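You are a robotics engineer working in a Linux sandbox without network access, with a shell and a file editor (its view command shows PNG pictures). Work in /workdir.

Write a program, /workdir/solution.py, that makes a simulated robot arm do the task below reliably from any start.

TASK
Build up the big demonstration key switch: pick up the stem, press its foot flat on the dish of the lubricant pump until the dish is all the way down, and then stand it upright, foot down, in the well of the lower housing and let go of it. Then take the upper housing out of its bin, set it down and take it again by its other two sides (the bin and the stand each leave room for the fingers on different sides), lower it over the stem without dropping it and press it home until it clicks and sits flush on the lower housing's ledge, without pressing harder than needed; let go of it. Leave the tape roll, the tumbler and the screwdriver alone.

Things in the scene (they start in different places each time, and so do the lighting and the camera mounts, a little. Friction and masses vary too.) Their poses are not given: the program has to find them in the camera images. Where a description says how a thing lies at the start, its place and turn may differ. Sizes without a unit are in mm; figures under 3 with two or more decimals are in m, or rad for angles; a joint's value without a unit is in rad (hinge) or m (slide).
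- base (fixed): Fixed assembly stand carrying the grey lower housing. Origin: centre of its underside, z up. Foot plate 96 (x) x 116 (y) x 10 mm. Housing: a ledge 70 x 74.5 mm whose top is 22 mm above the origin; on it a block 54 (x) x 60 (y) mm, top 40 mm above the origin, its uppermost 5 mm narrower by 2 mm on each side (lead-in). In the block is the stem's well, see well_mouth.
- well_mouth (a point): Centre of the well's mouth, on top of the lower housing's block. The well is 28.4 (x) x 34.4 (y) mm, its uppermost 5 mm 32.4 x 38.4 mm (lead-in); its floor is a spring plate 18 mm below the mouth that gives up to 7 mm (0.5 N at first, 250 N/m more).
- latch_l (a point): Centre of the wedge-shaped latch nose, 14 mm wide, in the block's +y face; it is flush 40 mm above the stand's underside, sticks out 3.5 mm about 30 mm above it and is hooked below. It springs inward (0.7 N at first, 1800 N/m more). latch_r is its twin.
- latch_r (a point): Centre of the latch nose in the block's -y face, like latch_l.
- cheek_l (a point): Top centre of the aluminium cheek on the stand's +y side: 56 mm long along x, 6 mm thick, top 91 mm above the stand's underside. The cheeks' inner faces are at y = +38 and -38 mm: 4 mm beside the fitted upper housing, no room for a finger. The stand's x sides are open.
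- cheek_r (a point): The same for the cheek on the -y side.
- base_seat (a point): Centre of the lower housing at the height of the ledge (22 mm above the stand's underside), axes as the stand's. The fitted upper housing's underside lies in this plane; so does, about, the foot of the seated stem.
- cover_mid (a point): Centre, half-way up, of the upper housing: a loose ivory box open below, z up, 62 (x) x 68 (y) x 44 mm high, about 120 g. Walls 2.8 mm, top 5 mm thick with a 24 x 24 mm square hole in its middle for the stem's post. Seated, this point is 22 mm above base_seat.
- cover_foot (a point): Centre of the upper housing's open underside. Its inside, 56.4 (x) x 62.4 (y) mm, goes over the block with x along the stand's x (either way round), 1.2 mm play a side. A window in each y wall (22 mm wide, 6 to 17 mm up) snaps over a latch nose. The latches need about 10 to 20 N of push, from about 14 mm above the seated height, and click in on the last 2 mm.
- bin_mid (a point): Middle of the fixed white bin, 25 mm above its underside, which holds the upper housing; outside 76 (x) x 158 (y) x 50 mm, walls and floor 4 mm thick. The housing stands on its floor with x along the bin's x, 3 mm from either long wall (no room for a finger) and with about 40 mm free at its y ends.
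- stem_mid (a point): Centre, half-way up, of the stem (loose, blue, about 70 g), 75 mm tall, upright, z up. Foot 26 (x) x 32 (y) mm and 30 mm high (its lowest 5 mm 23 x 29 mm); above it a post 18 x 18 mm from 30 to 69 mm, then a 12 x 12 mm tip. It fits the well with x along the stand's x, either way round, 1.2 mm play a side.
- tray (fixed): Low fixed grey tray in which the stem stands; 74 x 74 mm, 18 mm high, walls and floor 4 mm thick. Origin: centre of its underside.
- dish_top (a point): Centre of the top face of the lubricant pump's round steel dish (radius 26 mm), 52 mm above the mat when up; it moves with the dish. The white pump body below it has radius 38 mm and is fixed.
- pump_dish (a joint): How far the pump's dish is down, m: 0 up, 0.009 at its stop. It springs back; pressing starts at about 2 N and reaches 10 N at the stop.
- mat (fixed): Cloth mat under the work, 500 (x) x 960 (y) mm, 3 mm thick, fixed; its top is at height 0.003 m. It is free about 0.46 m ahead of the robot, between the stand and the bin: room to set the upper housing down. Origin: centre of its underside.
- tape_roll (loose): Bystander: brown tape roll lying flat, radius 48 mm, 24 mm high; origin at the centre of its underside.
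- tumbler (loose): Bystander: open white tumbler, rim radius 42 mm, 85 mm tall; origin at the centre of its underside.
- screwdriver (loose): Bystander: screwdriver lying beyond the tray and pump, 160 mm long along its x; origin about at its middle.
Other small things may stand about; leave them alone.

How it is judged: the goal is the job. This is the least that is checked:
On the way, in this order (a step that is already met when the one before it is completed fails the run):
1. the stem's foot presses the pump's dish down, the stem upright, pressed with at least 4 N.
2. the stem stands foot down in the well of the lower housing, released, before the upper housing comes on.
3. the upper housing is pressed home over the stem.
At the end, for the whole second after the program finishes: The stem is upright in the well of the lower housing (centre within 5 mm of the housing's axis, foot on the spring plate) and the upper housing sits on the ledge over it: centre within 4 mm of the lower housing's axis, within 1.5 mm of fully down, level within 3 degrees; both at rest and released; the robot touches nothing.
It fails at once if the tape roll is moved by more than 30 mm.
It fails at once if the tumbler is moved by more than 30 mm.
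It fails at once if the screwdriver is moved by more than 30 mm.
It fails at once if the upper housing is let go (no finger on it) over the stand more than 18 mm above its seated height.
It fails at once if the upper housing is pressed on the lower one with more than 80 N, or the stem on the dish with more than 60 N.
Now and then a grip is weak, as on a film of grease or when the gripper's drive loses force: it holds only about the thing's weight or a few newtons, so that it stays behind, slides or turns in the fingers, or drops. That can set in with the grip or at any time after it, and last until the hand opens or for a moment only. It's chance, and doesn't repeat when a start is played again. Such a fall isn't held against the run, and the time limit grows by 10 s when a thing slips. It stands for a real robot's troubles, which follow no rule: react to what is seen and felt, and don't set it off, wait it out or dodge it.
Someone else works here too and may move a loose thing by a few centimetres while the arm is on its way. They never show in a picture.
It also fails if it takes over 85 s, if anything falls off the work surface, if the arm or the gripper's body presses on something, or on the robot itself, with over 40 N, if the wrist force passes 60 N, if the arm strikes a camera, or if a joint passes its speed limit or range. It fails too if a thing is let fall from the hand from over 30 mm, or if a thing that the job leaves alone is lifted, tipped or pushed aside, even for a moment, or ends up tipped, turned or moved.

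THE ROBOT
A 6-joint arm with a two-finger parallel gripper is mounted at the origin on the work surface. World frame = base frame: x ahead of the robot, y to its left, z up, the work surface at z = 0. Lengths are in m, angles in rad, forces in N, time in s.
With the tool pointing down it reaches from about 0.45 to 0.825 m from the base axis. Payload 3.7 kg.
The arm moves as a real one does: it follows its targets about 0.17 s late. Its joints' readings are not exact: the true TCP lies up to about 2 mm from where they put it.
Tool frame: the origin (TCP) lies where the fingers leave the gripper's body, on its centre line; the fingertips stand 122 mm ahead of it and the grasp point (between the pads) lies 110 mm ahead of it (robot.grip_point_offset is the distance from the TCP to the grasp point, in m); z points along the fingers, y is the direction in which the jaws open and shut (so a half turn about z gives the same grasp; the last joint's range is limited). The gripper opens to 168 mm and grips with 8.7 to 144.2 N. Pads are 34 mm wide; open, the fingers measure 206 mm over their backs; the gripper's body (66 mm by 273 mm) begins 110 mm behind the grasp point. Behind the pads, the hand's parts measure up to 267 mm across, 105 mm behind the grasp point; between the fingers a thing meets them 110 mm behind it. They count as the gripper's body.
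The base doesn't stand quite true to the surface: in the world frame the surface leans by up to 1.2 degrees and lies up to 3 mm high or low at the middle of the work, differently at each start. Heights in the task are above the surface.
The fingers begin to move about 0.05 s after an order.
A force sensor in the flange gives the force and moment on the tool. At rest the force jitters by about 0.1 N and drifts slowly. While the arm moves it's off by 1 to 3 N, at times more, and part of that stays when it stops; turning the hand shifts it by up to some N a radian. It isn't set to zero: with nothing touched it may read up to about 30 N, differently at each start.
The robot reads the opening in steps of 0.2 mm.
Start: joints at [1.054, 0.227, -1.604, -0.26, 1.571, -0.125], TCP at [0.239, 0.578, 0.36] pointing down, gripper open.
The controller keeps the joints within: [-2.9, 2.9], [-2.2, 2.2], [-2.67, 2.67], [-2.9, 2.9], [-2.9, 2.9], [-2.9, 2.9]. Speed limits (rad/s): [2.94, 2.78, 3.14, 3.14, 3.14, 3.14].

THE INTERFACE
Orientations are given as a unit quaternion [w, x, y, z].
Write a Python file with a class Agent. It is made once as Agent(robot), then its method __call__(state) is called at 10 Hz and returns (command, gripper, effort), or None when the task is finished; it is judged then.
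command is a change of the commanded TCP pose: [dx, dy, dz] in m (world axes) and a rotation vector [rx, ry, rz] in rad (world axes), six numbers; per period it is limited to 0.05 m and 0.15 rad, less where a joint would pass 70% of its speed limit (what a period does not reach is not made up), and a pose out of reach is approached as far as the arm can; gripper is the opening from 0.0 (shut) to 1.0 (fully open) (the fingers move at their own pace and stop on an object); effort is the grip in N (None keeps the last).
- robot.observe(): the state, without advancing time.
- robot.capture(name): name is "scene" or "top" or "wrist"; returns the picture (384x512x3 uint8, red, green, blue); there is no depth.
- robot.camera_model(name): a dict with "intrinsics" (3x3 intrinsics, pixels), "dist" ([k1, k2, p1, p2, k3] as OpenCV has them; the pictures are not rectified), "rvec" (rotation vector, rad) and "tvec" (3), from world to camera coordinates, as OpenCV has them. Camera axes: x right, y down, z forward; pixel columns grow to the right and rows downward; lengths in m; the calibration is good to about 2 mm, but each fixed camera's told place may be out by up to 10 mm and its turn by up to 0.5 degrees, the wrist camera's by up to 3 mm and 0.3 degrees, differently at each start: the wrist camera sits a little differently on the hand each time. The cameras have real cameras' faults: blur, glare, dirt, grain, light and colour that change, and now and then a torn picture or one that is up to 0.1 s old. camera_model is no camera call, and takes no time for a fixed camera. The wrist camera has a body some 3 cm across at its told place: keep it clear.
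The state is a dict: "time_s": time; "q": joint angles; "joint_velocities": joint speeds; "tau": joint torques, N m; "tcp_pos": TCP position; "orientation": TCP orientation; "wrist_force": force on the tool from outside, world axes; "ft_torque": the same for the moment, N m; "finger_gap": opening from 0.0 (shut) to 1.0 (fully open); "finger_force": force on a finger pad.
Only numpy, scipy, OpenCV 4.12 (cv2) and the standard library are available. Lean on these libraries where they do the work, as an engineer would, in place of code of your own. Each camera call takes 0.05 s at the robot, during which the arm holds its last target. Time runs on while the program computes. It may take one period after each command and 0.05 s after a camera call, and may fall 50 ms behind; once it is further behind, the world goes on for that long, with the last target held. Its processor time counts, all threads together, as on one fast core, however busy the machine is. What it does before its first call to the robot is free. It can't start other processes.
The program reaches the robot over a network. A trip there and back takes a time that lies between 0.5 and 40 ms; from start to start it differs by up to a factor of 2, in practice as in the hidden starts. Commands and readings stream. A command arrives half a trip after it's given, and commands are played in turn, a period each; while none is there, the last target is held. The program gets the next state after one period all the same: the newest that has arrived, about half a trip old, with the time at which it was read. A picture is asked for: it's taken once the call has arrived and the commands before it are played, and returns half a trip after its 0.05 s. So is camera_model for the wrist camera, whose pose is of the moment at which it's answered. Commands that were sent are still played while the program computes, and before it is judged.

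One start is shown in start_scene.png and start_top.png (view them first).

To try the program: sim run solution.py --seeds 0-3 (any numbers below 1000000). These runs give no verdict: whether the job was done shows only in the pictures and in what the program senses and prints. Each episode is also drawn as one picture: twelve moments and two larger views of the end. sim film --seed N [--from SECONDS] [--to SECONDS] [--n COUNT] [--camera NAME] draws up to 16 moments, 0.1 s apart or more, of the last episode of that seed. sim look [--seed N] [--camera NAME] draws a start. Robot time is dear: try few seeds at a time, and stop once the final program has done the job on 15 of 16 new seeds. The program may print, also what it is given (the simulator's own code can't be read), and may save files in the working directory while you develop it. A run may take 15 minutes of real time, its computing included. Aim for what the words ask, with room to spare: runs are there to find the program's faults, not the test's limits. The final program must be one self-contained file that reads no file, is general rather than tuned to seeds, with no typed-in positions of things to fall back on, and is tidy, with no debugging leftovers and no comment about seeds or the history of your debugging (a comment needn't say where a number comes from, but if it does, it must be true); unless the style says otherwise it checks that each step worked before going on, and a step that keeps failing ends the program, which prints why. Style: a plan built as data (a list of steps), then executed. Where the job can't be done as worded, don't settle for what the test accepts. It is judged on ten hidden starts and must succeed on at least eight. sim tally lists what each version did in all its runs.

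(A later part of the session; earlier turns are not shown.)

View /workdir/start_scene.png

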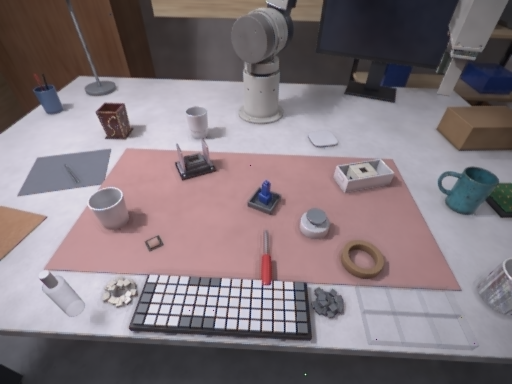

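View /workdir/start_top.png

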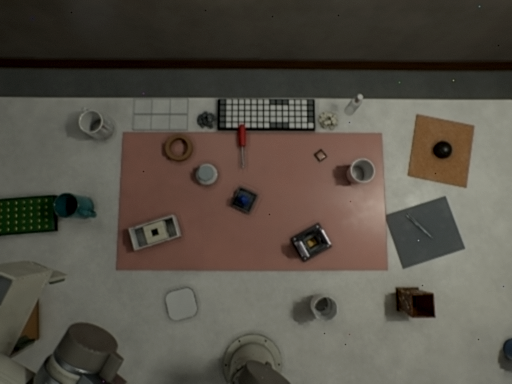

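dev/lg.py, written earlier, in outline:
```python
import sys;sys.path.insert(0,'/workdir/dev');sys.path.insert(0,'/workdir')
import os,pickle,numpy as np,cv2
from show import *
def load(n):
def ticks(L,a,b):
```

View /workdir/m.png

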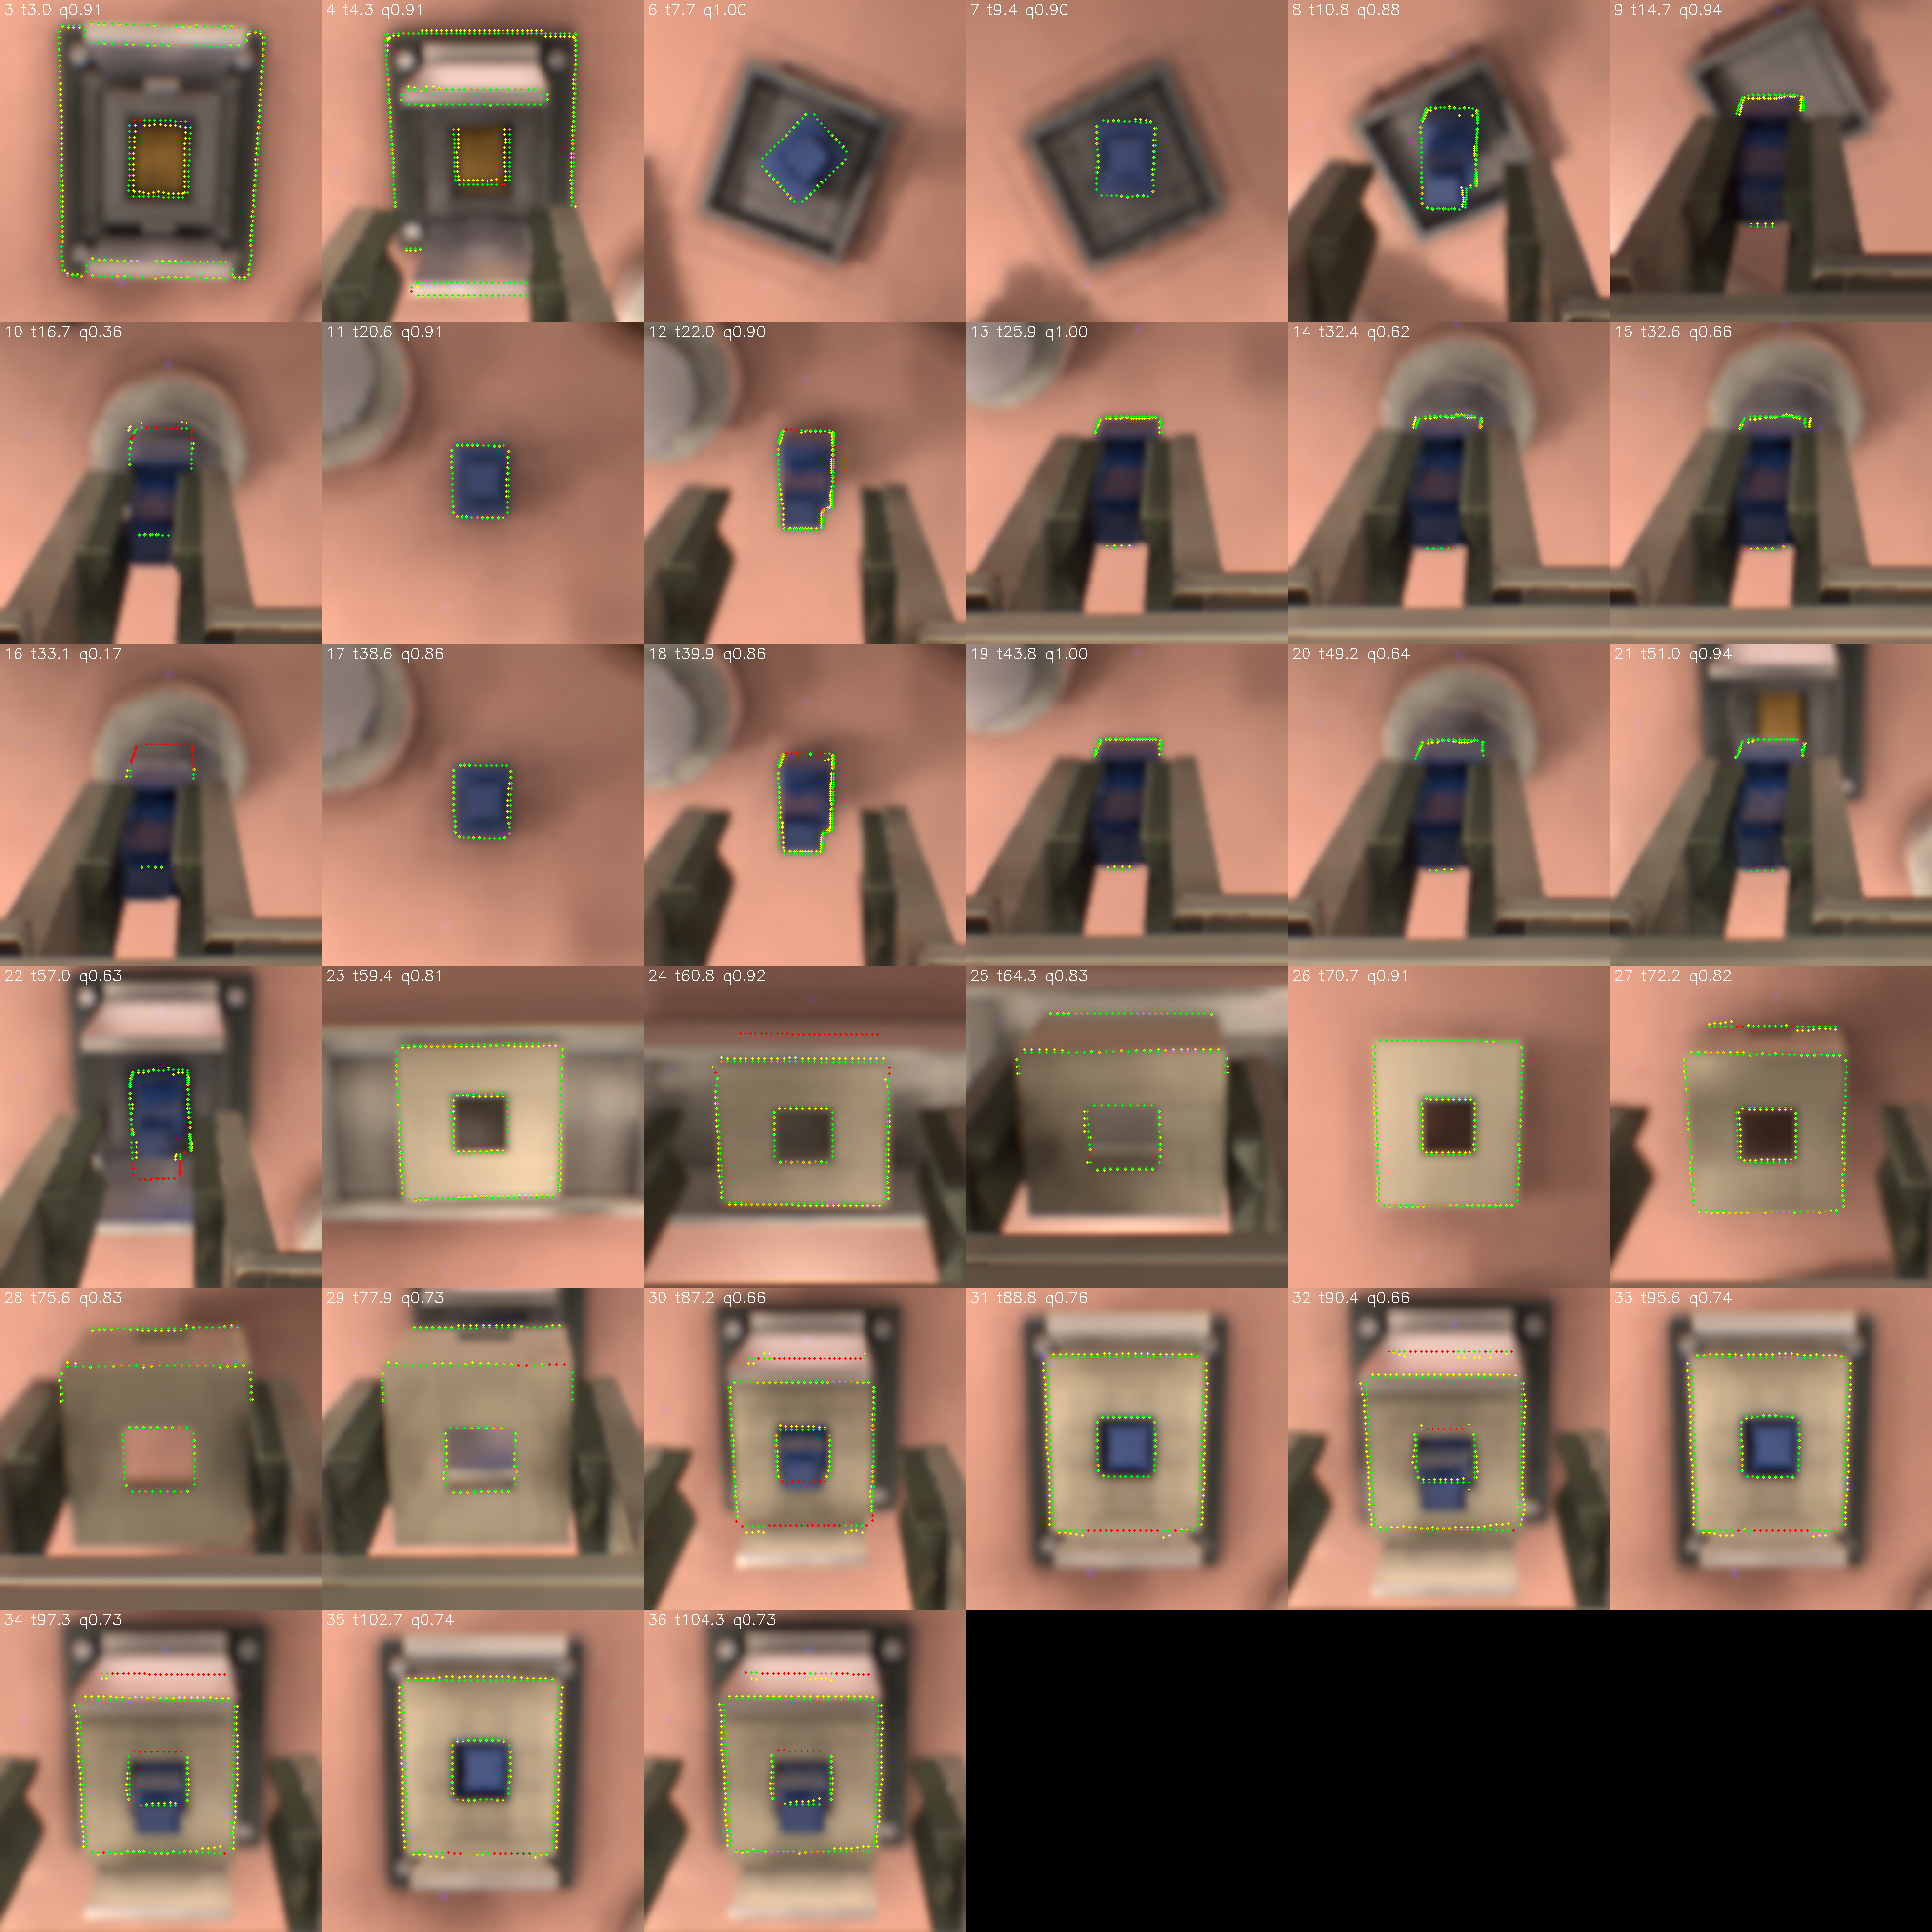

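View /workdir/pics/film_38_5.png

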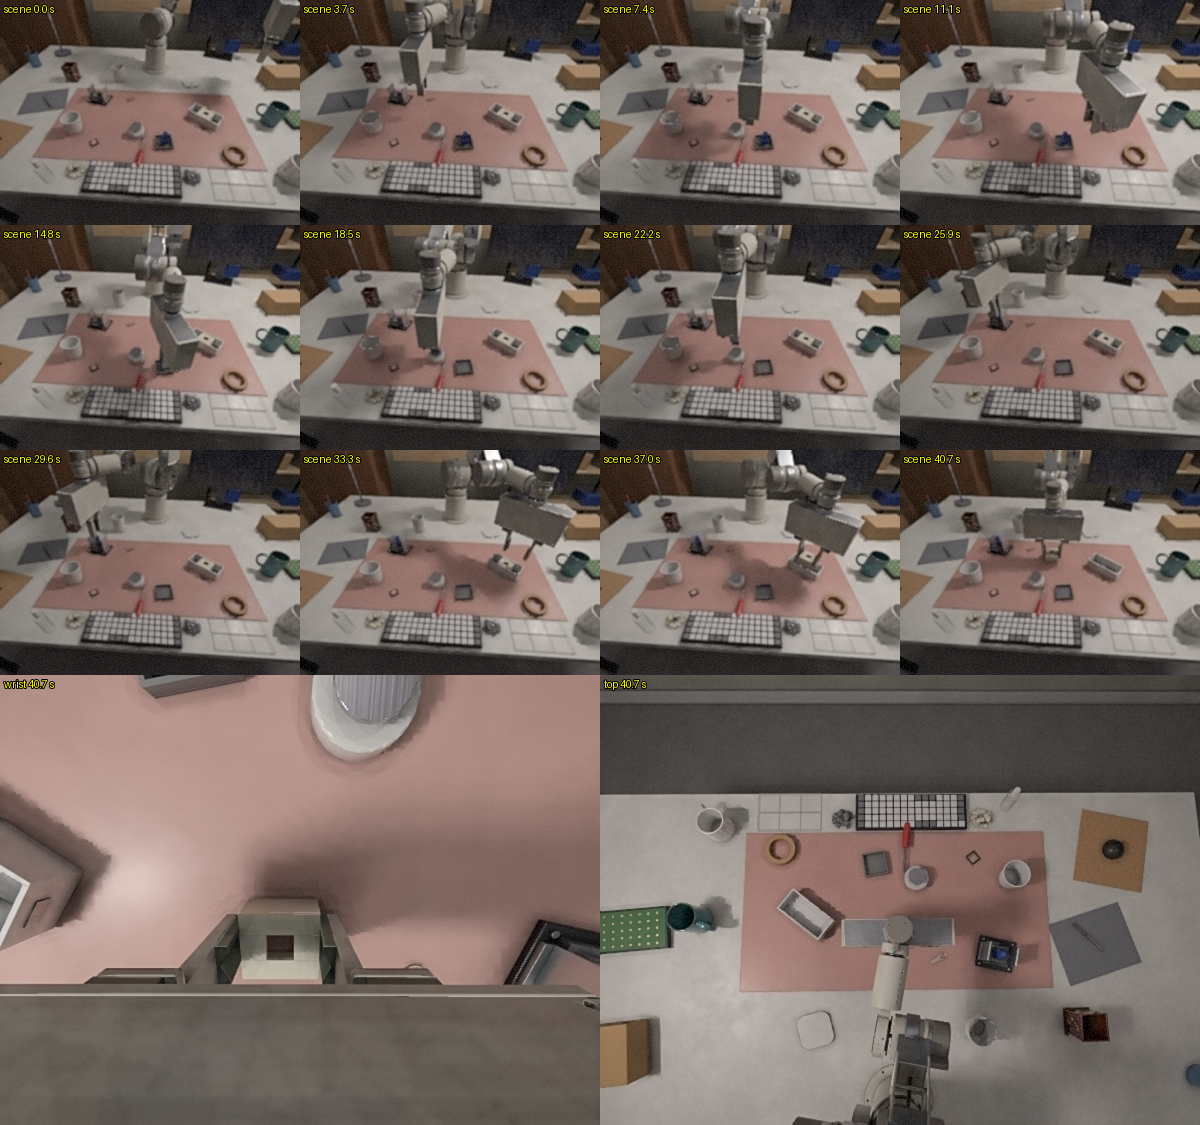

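```bash
cd /workdir; python3 -c "
import sys;sys.path.insert(0,'dev')
from lg import *
L=load('916119');ticks(L,37.6,38.8);print();ticks(L,17,19.3);print();ticks(L,24.5,26.6)
L=load('981968');print();ticks(L,66.9,68);print();ticks(L,26.9,28.2);print();ticks(L,93,93.9);print();ticks(L,45.5,48.2)
L=load('97968');print();ticks(L,42,43.5)
L=load('810845');print();ticks(L,18.5,21);
for n in ('916119','981968','810845'):
  L=load(n)
  for m,pr,ns,sig,p,q in L['fits']:
    d=V.Pose(*pr).inv()@V.Pose(*p)
    if sig[:2]==(3,3) or len(ns)==2 and q>.6: print(m[:5],ns,'%.1f'%L['views'][ns[-1]].t,sig[2],d.pos*1e3,p[1]*1e3,'%.2f'%q)
"
```

```text
37.67 [473.06  -0.08 146.36] [-0.23  0.07  2.8 ] [-0.18 -0.08  0.6 ] [ 29.38  13.64 -37.03] gap 67.9 ff 45.0
37.77 [473.05  -0.07 145.56] [-0.19  0.06  2.79] [ 0.26 -0.57  0.16] [ 28.5   14.72 -37.61] gap 67.9 ff 45.0
37.87 [473.04  -0.07 144.76] [-0.13  0.05  2.78] [ 0.53 -0.75  0.33] [ 29.73  12.9  -36.73] gap 67.9 ff 45.0
37.97 [473.03  -0.07 143.96] [-0.09  0.04  2.77] [ 0.38 -0.22  0.85] [ 28.79  13.2  -35.89] gap 67.9 ff 45.0
38.07 [473.03  -0.07 143.16] [-0.05  0.04  2.78] [ 0.41 -0.22  0.98] [ 28.23  12.03 -34.92] gap 67.9 ff 45.0
38.17 [473.03  -0.07 145.85] [ 0.16  0.01 -0.4 ] [-10.07   0.43  22.8 ] [122.62 326.44 -15.53] gap 67.9 ff 44.9
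38.27 [473.03  -0.07 145.85] [ 0.58 -0.03 -0.46] [-17.16   0.97  35.23] [181.64 528.12 -10.49] gap 67.9 ff 44.9
38.37 [473.03  -0.07 145.85] [ 0.54 -0.02 -0.35] [4.17 0.2  6.62] [ 73.03 -98.12 -53.53] gap 67.9 ff 45.0
38.47 [473.03  -0.07 145.85] [-0.02  0.05 -0.26] [-0.1  -0.47  1.65] [ 26.    16.65 -38.16] gap 68.9 ff 0.0
38.57 [473.03  -0.07 145.85] [-0.18  0.08  0.  ] [ 0.12 -0.05  1.81] [ 30.    13.55 -37.36] gap 80.1 ff 0.0
38.67 [473.03  -0.07 152.28] [-0.24  0.09 -6.33] [ 0.1  -0.12  1.73] [ 29.49  13.74 -37.35] gap 83.6 ff 0.0
38.77 [473.03  -0.07 166.42] [ -0.36   0.11 -20.47] [ 0.81 -0.13  1.89] [ 28.72   8.4  -37.02] gap 84.7 ff 0.0

17.03 [696.93 175.75 211.24] [-0.08  0.36  0.27] [-1.05  1.73  5.2 ] [111.57  59.3   30.81] gap 17.8 ff 44.9
17.13 [696.93 175.77 210.84] [-0.06  0.22  0.64] [-0.29  2.45  5.24] [121.46  32.94  30.3 ] gap 17.8 ff 44.9
17.23 [696.92 175.78 210.44] [-0.03 -0.01  1.08] [-0.53  2.43  5.2 ] [121.41  37.22  30.06] gap 17.8 ff 44.9
17.33 [696.92 175.8  210.04] [ 0.02 -0.21  1.49] [-0.74  2.62  4.95] [121.55  44.98  31.04] gap 17.8 ff 44.9
17.43 [696.92 175.82 209.64] [ 0.04 -0.32  1.88] [-0.56  2.64  5.05] [121.43  45.82  30.99] gap 17.8 ff 44.9
17.53 [696.92 175.83 209.24] [ 0.07 -0.34  2.31] [-1.43  2.37  5.26] [111.22  82.84  31.62] gap 17.8 ff 45.0
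17.63 [696.91 175.84 208.84] [ 0.07 -0.35  2.39] [-2.36  2.13  5.25] [109.53  93.8   32.06] gap 17.8 ff 45.0
17.73 [696.9  175.84 208.44] [ 0.07 -0.35  2.16] [-1.85  2.03  5.69] [111.13  88.37  31.15] gap 17.8 ff 45.0
17.83 [696.9  175.85 208.04] [ 0.09 -0.36  2.09] [-2.18  2.    6.26] [110.98  98.7   30.93] gap 17.8 ff 45.0
17.93 [696.88 175.85 207.64] [ 0.12 -0.36  2.13] [-2.57  1.81  6.7 ] [109.64 110.75  31.74] gap 17.8 ff 45.0
18.03 [696.85 175.86 207.24] [ 0.15 -0.37  2.17] [-2.91  2.23  7.01] [109.49 119.75  31.54] gap 17.8 ff 45.0
18.13 [696.82 175.87 206.84] [ 0.17 -0.37  2.19] [-3.05  1.99  7.31] [109.33 126.75  31.68] gap 17.8 ff 45.0
18.23 [696.79 175.87 206.44] [ 0.2  -0.38  2.22] [-3.35  2.18  7.87] [109.84 131.6   32.24] gap 17.8 ff 45.0
18.33 [696.74 175.88 206.04] [ 0.24 -0.38  2.27] [-3.66  1.71  8.29] [109.4  136.35  31.49] gap 17.8 ff 45.0
18.43 [696.71 175.88 205.64] [ 0.26 -0.39  2.32] [-3.43  2.07  8.59] [110.61 139.84  32.  ] gap 17.8 ff 45.0
18.53 [696.66 175.9  205.24] [ 0.28 -0.4   2.38] [-3.56  2.32  9.12] [109.77 139.98  31.45] gap 17.8 ff 45.0
18.63 [696.62 175.9  204.84] [ 0.3  -0.41  2.44] [-3.66  1.95  9.31] [110.94 141.54  31.63] gap 17.8 ff 45.0
18.73 [696.59 175.9  204.44] [ 0.31 -0.42  2.51] [-3.25  1.99  9.77] [111.92 140.44  31.19] gap 17.8 ff 45.0
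18.83 [696.59 175.9  206.8 ] [ 0.35 -0.41  0.  ] [-6.26  1.76 14.12] [103.85 230.29  32.79] gap 17.8 ff 45.0
18.93 [696.59 175.9  206.8 ] [ 0.36 -0.35 -0.04] [-7.79  0.38 16.57] [ 73.8  277.42  33.05] gap 17.8 ff 45.1
19.03 [696.59 175.9  206.8 ] [ 0.32 -0.34 -0.02] [-6.62  0.8  15.54] [ 70.12 240.16  32.97] gap 17.8 ff 45.0
19.13 [696.7  175.82 212.7 ] [ 0.04 -0.28 -5.75] [-0.7   1.23  9.52] [87.14 49.25 31.6 ] gap 17.8 ff 45.0
19.23 [696.92 175.67 223.67] [ -0.25  -0.14 -16.55] [1.74 1.68 8.8 ] [ 96.87 -27.05  31.68] gap 17.8 ff 44.9

24.57 [469.12 234.05 200.06] [-0.07  0.15  2.78] [ 0.35 -0.98  0.02] [47.45 21.15 23.46] gap 17.8 ff 44.9
24.67 [469.12 234.05 199.26] [-0.1   0.2   2.78] [ 0.16 -0.48 -0.34] [46.86 21.18 23.6 ] gap 17.8 ff 44.9
24.77 [469.11 234.06 198.46] [-0.1   0.21  2.78] [-0.45 -0.93  0.02] [46.53 21.37 23.28] gap 17.8 ff 44.9
24.87 [469.11 234.07 197.66] [-0.09  0.2   2.78] [ 0.15 -1.02 -0.13] [46.53 20.83 23.51] gap 17.8 ff 44.9
24.97 [469.1  234.08 196.86] [-0.09  0.19  2.78] [ 0.4  -1.02  0.18] [45.98 20.29 24.2 ] gap 17.8 ff 44.9
25.07 [469.1  234.09 196.06] [-0.09  0.18  2.78] [ 0.12 -0.35  0.5 ] [46.15 19.48 23.87] gap 17.8 ff 44.9
25.17 [469.09 234.09 195.26] [-0.08  0.17  2.78] [ 0.36 -0.02  0.34] [46.9  20.18 24.48] gap 17.8 ff 44.9
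25.27 [469.09 234.1  194.46] [-0.08  0.16  2.78] [ 0.14 -0.64  0.64] [46.97 20.03 24.87] gap 17.8 ff 44.9
25.37 [469.08 234.11 193.66] [-0.07  0.16  2.78] [ 0.1  -0.14  0.84] [47.41 20.19 25.48] gap 17.8 ff 44.9
25.47 [469.08 234.12 192.86] [-0.07  0.15  2.78] [ 0.41 -0.16  0.58] [47.38 19.71 25.79] gap 17.8 ff 44.9
25.57 [469.07 234.13 192.06] [-0.07  0.14  2.78] [ 0.72 -0.28  0.14] [48.65 19.47 26.29] gap 17.8 ff 44.9
25.67 [469.07 234.13 191.26] [-0.06  0.13  2.78] [ 0.38 -0.28 -0.08] [49.25 20.84 25.36] gap 17.8 ff 44.9
25.77 [469.06 234.14 190.46] [-0.01  0.01  2.78] [ 0.37 -0.59  0.11] [48.05 19.75 25.23] gap 17.8 ff 44.9
25.87 [469.06 234.15 189.66] [ 0.06 -0.11  2.78] [ 0.31 -0.6   0.08] [47.46 20.55 25.73] gap 17.8 ff 44.9
25.97 [469.05 234.16 188.86] [ 0.1  -0.2   2.78] [ 0.09 -0.86  0.13] [46.6  20.99 23.84] gap 17.8 ff 44.9
26.07 [469.05 234.16 188.46] [ 0.11 -0.22  2.38] [-0.42 -0.6   0.19] [47.83 21.56 24.22] gap 17.8 ff 44.9
26.17 [469.05 234.16 188.46] [ 0.11 -0.22  1.58] [ 0.19 -0.7  -0.45] [48.58 20.98 24.31] gap 17.8 ff 44.9
26.27 [469.05 234.16 188.46] [ 0.07 -0.24  0.87] [ 0.49 -0.87 -0.16] [47.37 20.72 24.42] gap 17.8 ff 44.9
26.37 [469.05 234.16 188.46] [ 0.06 -0.24  0.52] [ 0.05 -0.56  0.07] [46.01 24.35 24.03] gap 17.8 ff 44.9
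26.47 [469.05 234.16 188.46] [ 0.13 -0.22  0.56] [ 0.22 -0.66  0.81] [47.08 22.02 24.39] gap 18.9 ff 0.0
26.57 [469.05 234.16 188.46] [ 0.16 -0.21  0.61] [ 0.15 -0.74  0.76] [47.77 20.38 25.04] gap 30.1 ff 0.0

66.91 [471.62  -0.01 141.59] [-0.2   0.1   2.84] [ 0.83 -0.77  0.11] [ 17.13  44.76 -14.86] gap 67.7 ff 45.0
67.01 [471.62  -0.01 140.79] [-0.14  0.09  2.84] [ 0.76 -1.06  0.44] [ 16.17  45.93 -14.99] gap 67.7 ff 45.0
67.11 [471.62  -0.01 139.99] [-0.1   0.08  2.84] [ 0.73 -0.79  0.5 ] [ 16.83  45.41 -14.9 ] gap 67.7 ff 45.0
67.21 [471.62  -0.01 139.19] [-0.06  0.08  2.84] [ 0.44 -0.75  0.03] [ 16.45  44.86 -14.54] gap 67.7 ff 45.0
67.31 [471.62  -0.   138.39] [-0.03  0.07  2.84] [ 0.71 -0.5  -0.  ] [ 17.13  45.16 -15.05] gap 67.7 ff 45.0
67.41 [471.62  -0.   141.22] [ 0.25 -0.   -0.4 ] [-6.1   2.01 16.74] [ 44.04 269.12 -29.42] gap 67.7 ff 45.0
67.51 [471.62  -0.   141.22] [ 0.63 -0.08 -0.58] [-7.71  3.66 23.88] [ 65.17 311.32 -26.03] gap 67.7 ff 45.0
67.61 [471.62  -0.   141.22] [ 0.59 -0.08 -0.5 ] [3.09 0.08 9.55] [ 12.91 -10.95  -8.76] gap 67.7 ff 45.0
67.71 [471.62  -0.   141.22] [-0.    0.01 -0.36] [ 0.27 -0.75  0.71] [ 17.02  50.18 -17.09] gap 68.5 ff 0.0
67.81 [471.62  -0.   141.22] [-0.07  0.02  0.09] [ 0.76 -0.3   1.16] [ 17.66  44.61 -15.31] gap 79.3 ff 0.0
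67.91 [471.62  -0.   148.37] [-0.13  0.03 -6.95] [ 0.4  -0.41  1.12] [ 17.47  45.07 -15.04] gap 83.2 ff 0.0

26.95 [574.3  201.58 220.07] [ 0.17 -0.15  2.27] [0.07 0.05 0.39] [ -1.43  47.18 -14.85] gap 17.8 ff 35.3
27.05 [574.29 201.58 218.87] [ 0.18 -0.15  3.46] [-0.05  0.01  0.44] [ -1.46  46.87 -14.93] gap 17.8 ff 35.3
27.15 [574.28 201.58 217.67] [ 0.23 -0.14  4.38] [0.09 0.41 0.73] [ -0.92  46.16 -14.54] gap 17.8 ff 35.3
27.25 [574.27 201.58 216.47] [ 0.15 -0.15  4.38] [ 0.49 -0.03  0.96] [ -2.85  46.55 -15.15] gap 17.8 ff 35.3
27.35 [574.26 201.57 215.27] [ 0.03 -0.17  4.07] [ 0.89 -0.03  1.  ] [ -2.53  45.98 -14.56] gap 17.8 ff 35.3
27.45 [574.25 201.57 214.07] [-0.03 -0.19  3.94] [ 0.37 -0.58  0.48] [ -2.8   46.1  -15.02] gap 17.8 ff 35.3
27.55 [574.24 201.57 212.87] [-0.02 -0.18  3.97] [ 0.39 -0.32  0.78] [ -3.73  45.48 -15.56] gap 17.8 ff 35.3
27.65 [574.23 201.56 211.67] [ 0.01 -0.17  4.02] [-0.3  -0.55  0.43] [ -3.11  46.23 -14.75] gap 17.8 ff 35.3
27.75 [574.22 201.56 210.47] [ 0.01 -0.13  4.02] [ 0.01 -0.92  1.66] [ -8.46  51.68 -14.99] gap 17.8 ff 35.3
27.85 [574.22 201.56 209.27] [0.07 0.04 4.18] [-0.12 -1.58  2.91] [-21.81  70.52 -15.35] gap 17.8 ff 35.3
27.95 [574.21 201.55 208.07] [0.1  0.17 4.3 ] [-0.6  -1.43  3.96] [-26.95  73.09 -14.71] gap 17.8 ff 35.3
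28.05 [574.21 201.55 210.21] [0.1  0.25 1.  ] [-0.79 -1.38  4.1 ] [-26.88  77.46 -14.99] gap 17.8 ff 35.3
28.15 [574.2  201.55 209.81] [0.06 0.31 0.21] [-0.14 -0.09  3.92] [ -2.26  60.37 -15.58] gap 17.8 ff 35.3

93.08 [508.63 332.12 157.2 ] [ 0.02 -0.16 -0.13] [-0.42 -0.55 -0.63] [  1.87  49.93 -18.63] gap 61.8 ff 50.0
93.17 [508.63 332.12 157.2 ] [-0.08 -0.23 -0.03] [ 0.48 -0.34 -1.42] [ -3.18  21.65 -21.14] gap 61.8 ff 50.0
93.28 [508.63 332.12 157.2 ] [-0.11 -0.28  0.22] [ 1.23 -0.55 -2.36] [ -3.27   6.94 -22.22] gap 61.8 ff 50.0
93.38 [508.63 332.12 157.2 ] [-0.13 -0.3   0.28] [ 2.45  0.24 -3.55] [ 10.09 -35.49 -23.31] gap 61.8 ff 50.0
93.47 [508.63 332.12 157.2 ] [-0.13 -0.3   0.27] [ 2.7  -0.02 -3.53] [ 11.75 -41.33 -22.9 ] gap 61.8 ff 50.0
93.58 [508.63 332.12 157.2 ] [-0.11 -0.29  0.28] [ 2.22  0.08 -3.67] [  4.41 -25.82 -23.26] gap 61.8 ff 50.0
93.67 [508.63 332.12 157.2 ] [-0.11 -0.27  0.29] [-0.95 -0.43 -0.38] [  1.62  56.28 -18.61] gap 62.3 ff 0.0
93.78 [508.63 332.12 157.2 ] [-0.   -0.22  0.46] [-0.52  0.1   0.2 ] [  3.49  50.47 -19.04] gap 73.3 ff 0.0
93.88 [508.63 332.12 164.97] [ 0.05 -0.2  -7.21] [-0.76 -0.05  0.1 ] [  3.14  50.77 -18.92] gap 77.2 ff 0.0

45.51 [574.35 201.49 212.82] [-0.03 -0.17  3.97] [-0.01 -0.19  0.55] [ -4.18  46.22 -15.84] gap 17.8 ff 45.0
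45.61 [574.34 201.48 211.62] [-0.01 -0.16  4.01] [-0.66  0.06  0.78] [ -2.3   46.65 -15.8 ] gap 17.8 ff 45.0
45.71 [574.34 201.48 210.42] [ 0.02 -0.16  4.03] [-0.87  0.16  2.25] [ -5.05  59.4  -15.83] gap 17.8 ff 45.0
45.81 [574.33 201.47 209.22] [ 0.09 -0.04  4.19] [-1.14 -1.22  3.69] [-27.14  70.5  -16.09] gap 17.8 ff 45.0
45.91 [574.33 201.47 211.3 ] [0.11 0.07 1.  ] [-1.33 -1.23  4.5 ] [-36.56  78.   -15.52] gap 17.8 ff 45.0
46.01 [574.33 201.47 210.9 ] [0.09 0.12 0.23] [-1.39 -1.56  4.73] [-43.85  72.39 -15.25] gap 17.8 ff 45.0
46.11 [574.32 201.47 210.5 ] [0.07 0.13 0.23] [-0.01 -1.34  5.2 ] [-40.04  30.09 -15.55] gap 17.8 ff 45.0
46.21 [574.32 201.47 210.1 ] [0.03 0.13 0.82] [ 0.54 -1.11  5.16] [-35.49   6.3  -15.3 ] gap 17.8 ff 45.0
46.31 [574.32 201.47 209.7 ] [0.01 0.14 1.4 ] [ 0.62 -1.39  5.12] [-38.73   8.76 -15.34] gap 17.8 ff 45.0
46.41 [574.32 201.47 209.3 ] [0.01 0.15 1.8 ] [ 0.64 -1.47  4.98] [-39.59   7.3  -15.05] gap 17.8 ff 45.0
46.51 [574.32 201.46 208.9 ] [0.02 0.15 2.2 ] [ 0.41 -1.25  4.65] [-40.24  11.28 -15.05] gap 17.8 ff 45.0
46.61 [574.31 201.46 208.5 ] [-0.    0.14  2.4 ] [-0.13 -1.38  5.22] [-43.65  27.22 -15.33] gap 17.8 ff 45.0
46.71 [574.31 201.46 208.1 ] [-0.02  0.14  2.24] [ 0.49 -0.97  5.68] [-40.95  14.82 -14.45] gap 17.8 ff 45.0
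46.81 [574.31 201.46 207.7 ] [-0.01  0.14  2.07] [ 1.1  -0.7   6.21] [-40.08   5.51 -14.33] gap 17.8 ff 45.0
46.91 [574.31 201.46 207.3 ] [-0.01  0.14  1.99] [ 1.02 -0.68  6.8 ] [-39.09   0.99 -14.33] gap 17.8 ff 45.0
47.01 [574.3  201.46 206.9 ] [-0.01  0.15  1.99] [ 1.19 -1.3   7.19] [-41.54   7.08 -14.81] gap 17.8 ff 45.0
47.11 [574.3  201.46 206.5 ] [-0.01  0.15  2.01] [ 0.55 -1.38  7.6 ] [-43.87  15.09 -14.6 ] gap 17.8 ff 45.0
47.21 [574.3  201.45 206.1 ] [-0.01  0.15  2.04] [ 0.54 -1.78  7.84] [-45.54  22.04 -14.8 ] gap 17.8 ff 45.0
47.31 [574.3  201.45 205.7 ] [-0.    0.15  2.06] [-0.07 -1.77  8.2 ] [-47.14  30.24 -14.85] gap 17.8 ff 45.0
47.41 [574.29 201.45 205.3 ] [-0.01  0.15  2.08] [-0.32 -2.05  8.36] [-48.59  36.56 -15.86] gap 17.8 ff 45.0
47.51 [574.29 201.44 204.9 ] [-0.    0.16  2.1 ] [-0.55 -2.17  8.56] [-50.43  44.04 -14.5 ] gap 17.8 ff 45.0
47.61 [574.29 201.44 204.5 ] [-0.    0.16  2.12] [-0.52 -1.77  8.96] [-51.11  50.34 -15.6 ] gap 17.8 ff 45.0
47.71 [574.29 201.44 204.1 ] [0.   0.16 2.14] [-0.62 -1.97  9.05] [-52.15  57.63 -14.82] gap 17.8 ff 45.0
47.81 [574.28 201.44 203.7 ] [-0.    0.16  2.17] [-0.64 -1.73  9.51] [-53.5   64.05 -15.86] gap 17.8 ff 45.0
47.91 [574.28 201.44 203.3 ] [0.   0.16 2.19] [-1.15 -1.5  10.17] [-54.16  70.08 -15.38] gap 17.8 ff 45.0
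48.01 [574.28 201.44 205.36] [0.11 0.19 0.  ] [-5.2  -2.54 17.58] [-82.13 220.05 -15.55] gap 17.8 ff 45.0
48.11 [574.28 201.44 205.36] [ 0.19  0.2  -0.09] [-7.19 -2.88 20.62] [-97.39 278.1  -14.71] gap 17.8 ff 45.1

42.02 [489.81  -0.68 135.58] [ 0.02 -0.17  1.55] [-0.49  0.23  1.5 ] [-4.54  4.55 -1.16] gap 67.7 ff 50.0
42.12 [489.81  -0.68 137.01] [ 0.44 -0.25 -0.  ] [-9.2   2.72 21.98] [ 14.17 294.91 -16.29] gap 67.7 ff 50.0
42.22 [489.81  -0.68 137.01] [ 0.82 -0.33 -0.12] [-11.39   2.56  29.23] [ 22.23 354.15   2.18] gap 67.7 ff 50.0
42.32 [489.81  -0.68 137.01] [ 0.81 -0.29 -0.3 ] [ 2.44 -0.13  1.14] [-12.22 -34.3   -1.65] gap 68.5 ff 0.0
42.42 [489.81  -0.68 137.01] [ 0.18 -0.18 -1.02] [0.35 0.38 0.64] [-4.65 -6.44 -0.73] gap 79.9 ff 0.0
42.52 [489.81  -0.68 137.01] [-0.02 -0.15 -1.22] [ 0.15 -0.05  0.32] [-4.28 -6.78 -1.26] gap 90.1 ff 0.0
42.62 [489.81  -0.68 137.01] [-0.04 -0.14 -1.09] [0.23 0.32 0.54] [-4.33 -7.53 -0.61] gap 91.9 ff 0.0
42.72 [489.81  -0.68 143.68] [-0.01 -0.08 -7.58] [0.01 0.22 0.43] [-4.24 -7.52 -0.98] gap 92.1 ff 0.0
42.82 [489.81  -0.68 160.34] [ -0.04   0.02 -24.16] [0.92 0.03 0.34] [ -4.75 -11.53  -0.28] gap 92.1 ff 0.0
42.92 [489.81  -0.68 182.01] [ -1.     0.21 -44.97] [ 0.84  0.25 -0.84] [ -6.35 -12.66  -0.91] gap 92.1 ff 0.0
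43.02 [489.81  -0.68 203.68] [ -2.31   0.42 -59.98] [-1.07 -0.38 -1.86] [-4.3  -4.95 -0.53] gap 92.1 ff 0.0
43.12 [489.81  -0.68 220.34] [ -1.83   0.35 -60.55] [ 0.3  -0.05 -0.93] [-5.55 -8.73 -1.12] gap 92.1 ff 0.0
43.22 [489.81  -0.68 227.01] [ -0.61   0.15 -45.34] [ 1.02 -0.91  1.69] [-5.3  -9.33 -1.43] gap 92.1 ff 0.0
43.32 [489.91   0.3  226.98] [  0.26  -0.95 -23.53] [-0.24  0.7   1.85] [-4.23 -7.37 -0.87] gap 92.1 ff 0.0
43.42 [490.18   3.08 226.9 ] [ 0.49 -3.76 -7.33] [-0.71 -0.7   2.17] [-5.31 -7.7  -0.83] gap 92.1 ff 0.0

18.52 [657.53 -66.96 202.66] [ 0.04 -0.64  3.89] [-1.32 -0.28  3.89] [-144.03   22.98  -97.97] gap 17.8 ff 44.9
18.62 [657.53 -66.96 204.36] [ 0.04 -0.62  1.  ] [-2.7   0.12  5.33] [-144.08   36.54  -97.26] gap 17.8 ff 44.9
18.73 [657.53 -66.96 203.96] [ 0.08 -0.47  0.26] [-1.99 -1.82  6.25] [-192.     30.28  -96.71] gap 17.8 ff 44.9
18.82 [657.53 -66.98 203.56] [ 0.1  -0.35  0.25] [-1.06 -2.74  6.82] [-218.91   -1.94  -98.35] gap 17.8 ff 44.9
18.93 [657.53 -66.99 203.16] [ 0.1  -0.3   0.64] [-0.71 -2.77  6.52] [-223.38   -7.55  -98.14] gap 17.8 ff 44.9
19.02 [657.53 -67.01 202.76] [ 0.1  -0.26  1.05] [-0.59 -2.97  6.58] [-228.06  -10.82  -97.95] gap 17.8 ff 44.9
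19.12 [657.53 -67.02 202.36] [ 0.15 -0.2   1.49] [-1.61 -2.25  6.45] [-203.74   21.06  -97.8 ] gap 17.8 ff 44.9
19.23 [657.53 -67.01 201.96] [ 0.16 -0.11  1.83] [-1.92 -2.01  6.61] [-200.01   24.4   -96.3 ] gap 17.8 ff 44.9
19.32 [657.53 -67.02 201.56] [ 0.16 -0.07  1.91] [-1.68 -2.23  6.92] [-208.75   23.68  -97.14] gap 17.8 ff 44.9
19.43 [657.52 -67.02 201.16] [ 0.15 -0.06  1.93] [-1.68 -2.43  7.54] [-208.35   24.48  -97.58] gap 17.8 ff 44.9
19.52 [657.52 -67.04 200.76] [ 0.14 -0.04  1.97] [-1.55 -2.76  7.38] [-210.45   26.49  -99.6 ] gap 17.8 ff 44.9
19.62 [657.52 -67.04 200.36] [ 0.14 -0.03  2.02] [-1.69 -2.06  7.88] [-207.15   28.56  -99.29] gap 17.8 ff 44.9
19.73 [657.52 -67.04 199.96] [ 0.13 -0.03  2.06] [-1.55 -2.11  8.54] [-203.71   29.79  -99.19] gap 17.8 ff 44.9
19.82 [657.52 -67.04 199.56] [ 0.12 -0.02  2.1 ] [-1.51 -2.26  8.82] [-201.16   34.37  -98.44] gap 17.8 ff 44.9
19.93 [657.52 -67.04 199.16] [ 0.11 -0.02  2.14] [-1.79 -2.23  9.1 ] [-199.12   39.6   -98.63] gap 17.8 ff 44.9
20.02 [657.52 -67.04 198.76] [ 0.1  -0.01  2.17] [-2.01 -2.17  9.8 ] [-196.88   43.2   -98.15] gap 17.8 ff 44.9
20.12 [657.51 -67.04 198.36] [ 0.11 -0.01  2.22] [-2.53 -2.03  9.69] [-192.02   48.23  -97.25] gap 17.8 ff 44.9
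20.23 [657.5  -67.04 197.96] [ 0.12 -0.01  2.25] [-2.4  -1.75 10.13] [-189.4    53.82  -97.43] gap 17.8 ff 44.9
20.32 [657.44 -67.04 197.56] [ 0.27 -0.04  2.49] [-4.22 -1.34 13.89] [-170.78  119.31  -96.29] gap 17.8 ff 45.0
20.43 [657.44 -67.04 199.96] [ 0.35 -0.05  0.  ] [-6.44 -1.01 16.98] [-155.77  174.98  -95.76] gap 17.8 ff 45.0
20.52 [657.44 -67.04 199.96] [ 0.41 -0.06 -0.08] [-7.3  -0.64 19.67] [-145.63  211.72  -94.47] gap 17.8 ff 45.1
20.62 [657.44 -67.04 199.96] [ 0.38 -0.02 -0.06] [-6.3  -1.34 17.88] [-166.05  171.98  -95.61] gap 17.8 ff 45.1
20.73 [657.47 -67.05 205.74] [ 0.16  0.04 -5.61] [ 1.1  -3.03 10.05] [-208.17  -67.4   -99.87] gap 17.8 ff 45.0
20.82 [657.52 -67.07 216.48] [  0.05   0.07 -16.12] [ 2.86 -2.97  9.38] [-219.54 -125.44 -100.37] gap 17.8 ff 45.0
20.93 [657.55 -67.09 222.26] [ -0.39   0.19 -20.81] [ 3.85 -2.31  7.71] [-189.33 -146.94 -102.  ] gap 17.8 ff 45.0
stand [3, 4] 4.6 4 [0.04 0.19 5.84] [468.1  235.52   8.84] 0.87
stem [7, 8] 10.5 3 [ 0.12  0.11 -1.71] [612.63  23.1    8.66] 0.84
stem [9] 14.3 0.3 [-0.08 -0.9  -0.01] [612.15  22.06  73.82] 1.00
stem [10] 20.0 0.3 [ 0.06 -0.42 -0.01] [695.59 177.1   70.3 ] 0.72
stem [11] 21.9 0.3 [ 0.15 -0.6  -0.01] [468.33 234.98 113.35] 0.96
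upper [13, 14] 31.8 3 [-0.22  0.31  1.43] [ 498.17 -166.73    9.98] 0.70
upper [15] 35.3 0.3 [-0.78 -0.08  0.  ] [ 497.58 -166.96   69.1 ] 0.70
upper [16, 17] 42.8 3 [-0.37  0.22  2.05] [471.13   1.67   8.63] 0.81
upper [18] 46.2 0.3 [ 0.44 -0.64 -0.01] [471.8    1.    48.12] 0.81
upper [19] 48.2 0.3 [ 0.08 -0.35  0.01] [469.2  233.9  118.02] 0.96
upper [21, 22] 60.0 3 [-0.23 -0.22 -2.49] [467.3  234.71  40.83] 0.64
upper [21, 22] 60.0 3 [-0.27  0.19  0.53] [467.34 235.02  30.85] 0.85
upper [23, 24] 66.3 3 [-0.29 -0.35  0.44] [467.55 234.52  43.76] 0.63
upper [23, 24] 66.3 3 [-0.36  0.2   0.75] [467.56 235.04  31.07] 0.86
stand [3, 4] 4.3 4 [-0.13 -0.02 -0.41] [507.83 331.43   2.59] 0.91
stem [7, 8] 10.8 3 [ 0.2  -0.26  1.71] [646.2  -86.91   8.08] 0.90
stem [9] 14.7 0.3 [ 0.3   0.19 -0.02] [646.77 -86.65  73.3 ] 0.94
stem [11, 12] 22.0 3 [-0.06 -0.18 -0.28] [643.45 156.67   2.37] 0.91
stem [13] 25.9 0.3 [-0.79 -0.87 -0.01] [642.99 155.71  67.62] 1.00
stem [14] 32.4 0.3 [-0.16 -3.23  0.01] [572.38 198.49  67.03] 0.62
stem [15] 32.6 0.3 [-1.49 -3.35  0.01] [571.14 198.41  67.14] 0.66
stem [17, 18] 39.9 3 [ 0.22 -0.26 -0.21] [642.8  156.85   2.35] 0.86
stem [19] 43.8 0.3 [-0.31 -0.93 -0.01] [642.72 156.13  67.59] 1.00
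stem [20] 49.2 0.3 [ 0.02 -0.28 -0.01] [572.66 200.72  67.06] 0.64
stem [21] 51.0 0.3 [ 0.62 -0.02  0.  ] [509.62 330.88 108.01] 0.94
upper [23, 24] 60.8 3 [-0.13  0.02 -2.48] [ 503.75 -166.52    6.53] 0.81
upper [25] 64.3 0.3 [-0.89 -0.06  0.03] [ 503.08 -166.24   65.73] 0.83
upper [26, 27] 72.2 3 [-0.17 -0.06  0.92] [470.11   2.01   4.35] 0.91
upper [28] 75.6 0.3 [-0.15 -0.35 -0.  ] [470.09   1.64  43.88] 0.83
upper [29] 77.9 0.3 [-0.13 -0.19  0.04] [509.1  330.6  112.11] 0.73
upper [31, 32] 90.4 3 [ 0.11 -0.43 -6.39] [508.19 331.28  31.51] 0.70
upper [31, 32] 90.4 3 [-0.26 -0.02 -6.89] [508.   331.8   18.01] 0.76
upper [33, 34] 97.3 3 [ 0.08 -0.48 -5.92] [507.49 331.5   31.99] 0.68
upper [33, 34] 97.3 3 [-0.25  0.03 -7.52] [507.35 332.12  17.39] 0.74
upper [35, 36] 104.3 3 [ -0.06  -0.46 -13.05] [507.32 330.96  41.85] 0.64
upper [35, 36] 104.3 3 [-0.03 -0.48 -3.17] [507.38 330.91  34.74] 0.62
upper [35, 36] 104.3 3 [-0.38  0.18 -8.25] [507.29 331.61  16.65] 0.74
stand [3, 4] 6.0 4 [ 0.27 -0.37 -7.21] [ 418.12 -307.76   -4.21] 0.79
stem [7, 8] 12.2 3 [ 0.46 -0.02 -0.19] [706.97  66.49   4.37] 0.72
stem [9] 16.1 0.3 [-0.36  0.98 -0.01] [706.04  66.56  69.7 ] 0.99
stem [10] 21.6 0.3 [-0.04  0.92 -0.01] [656.37 -64.53  63.03] 0.74
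stem [11] 23.9 0.3 [-0.42  0.55 -0.01] [ 417.76 -306.79  100.48] 0.95
upper [13, 14] 34.1 3 [-0.13  0.59  4.29] [547.08 271.97  10.4 ] 0.89
upper [15] 37.5 0.3 [ 0.34 -0.5  -0.03] [547.29 270.33  69.77] 0.90
```

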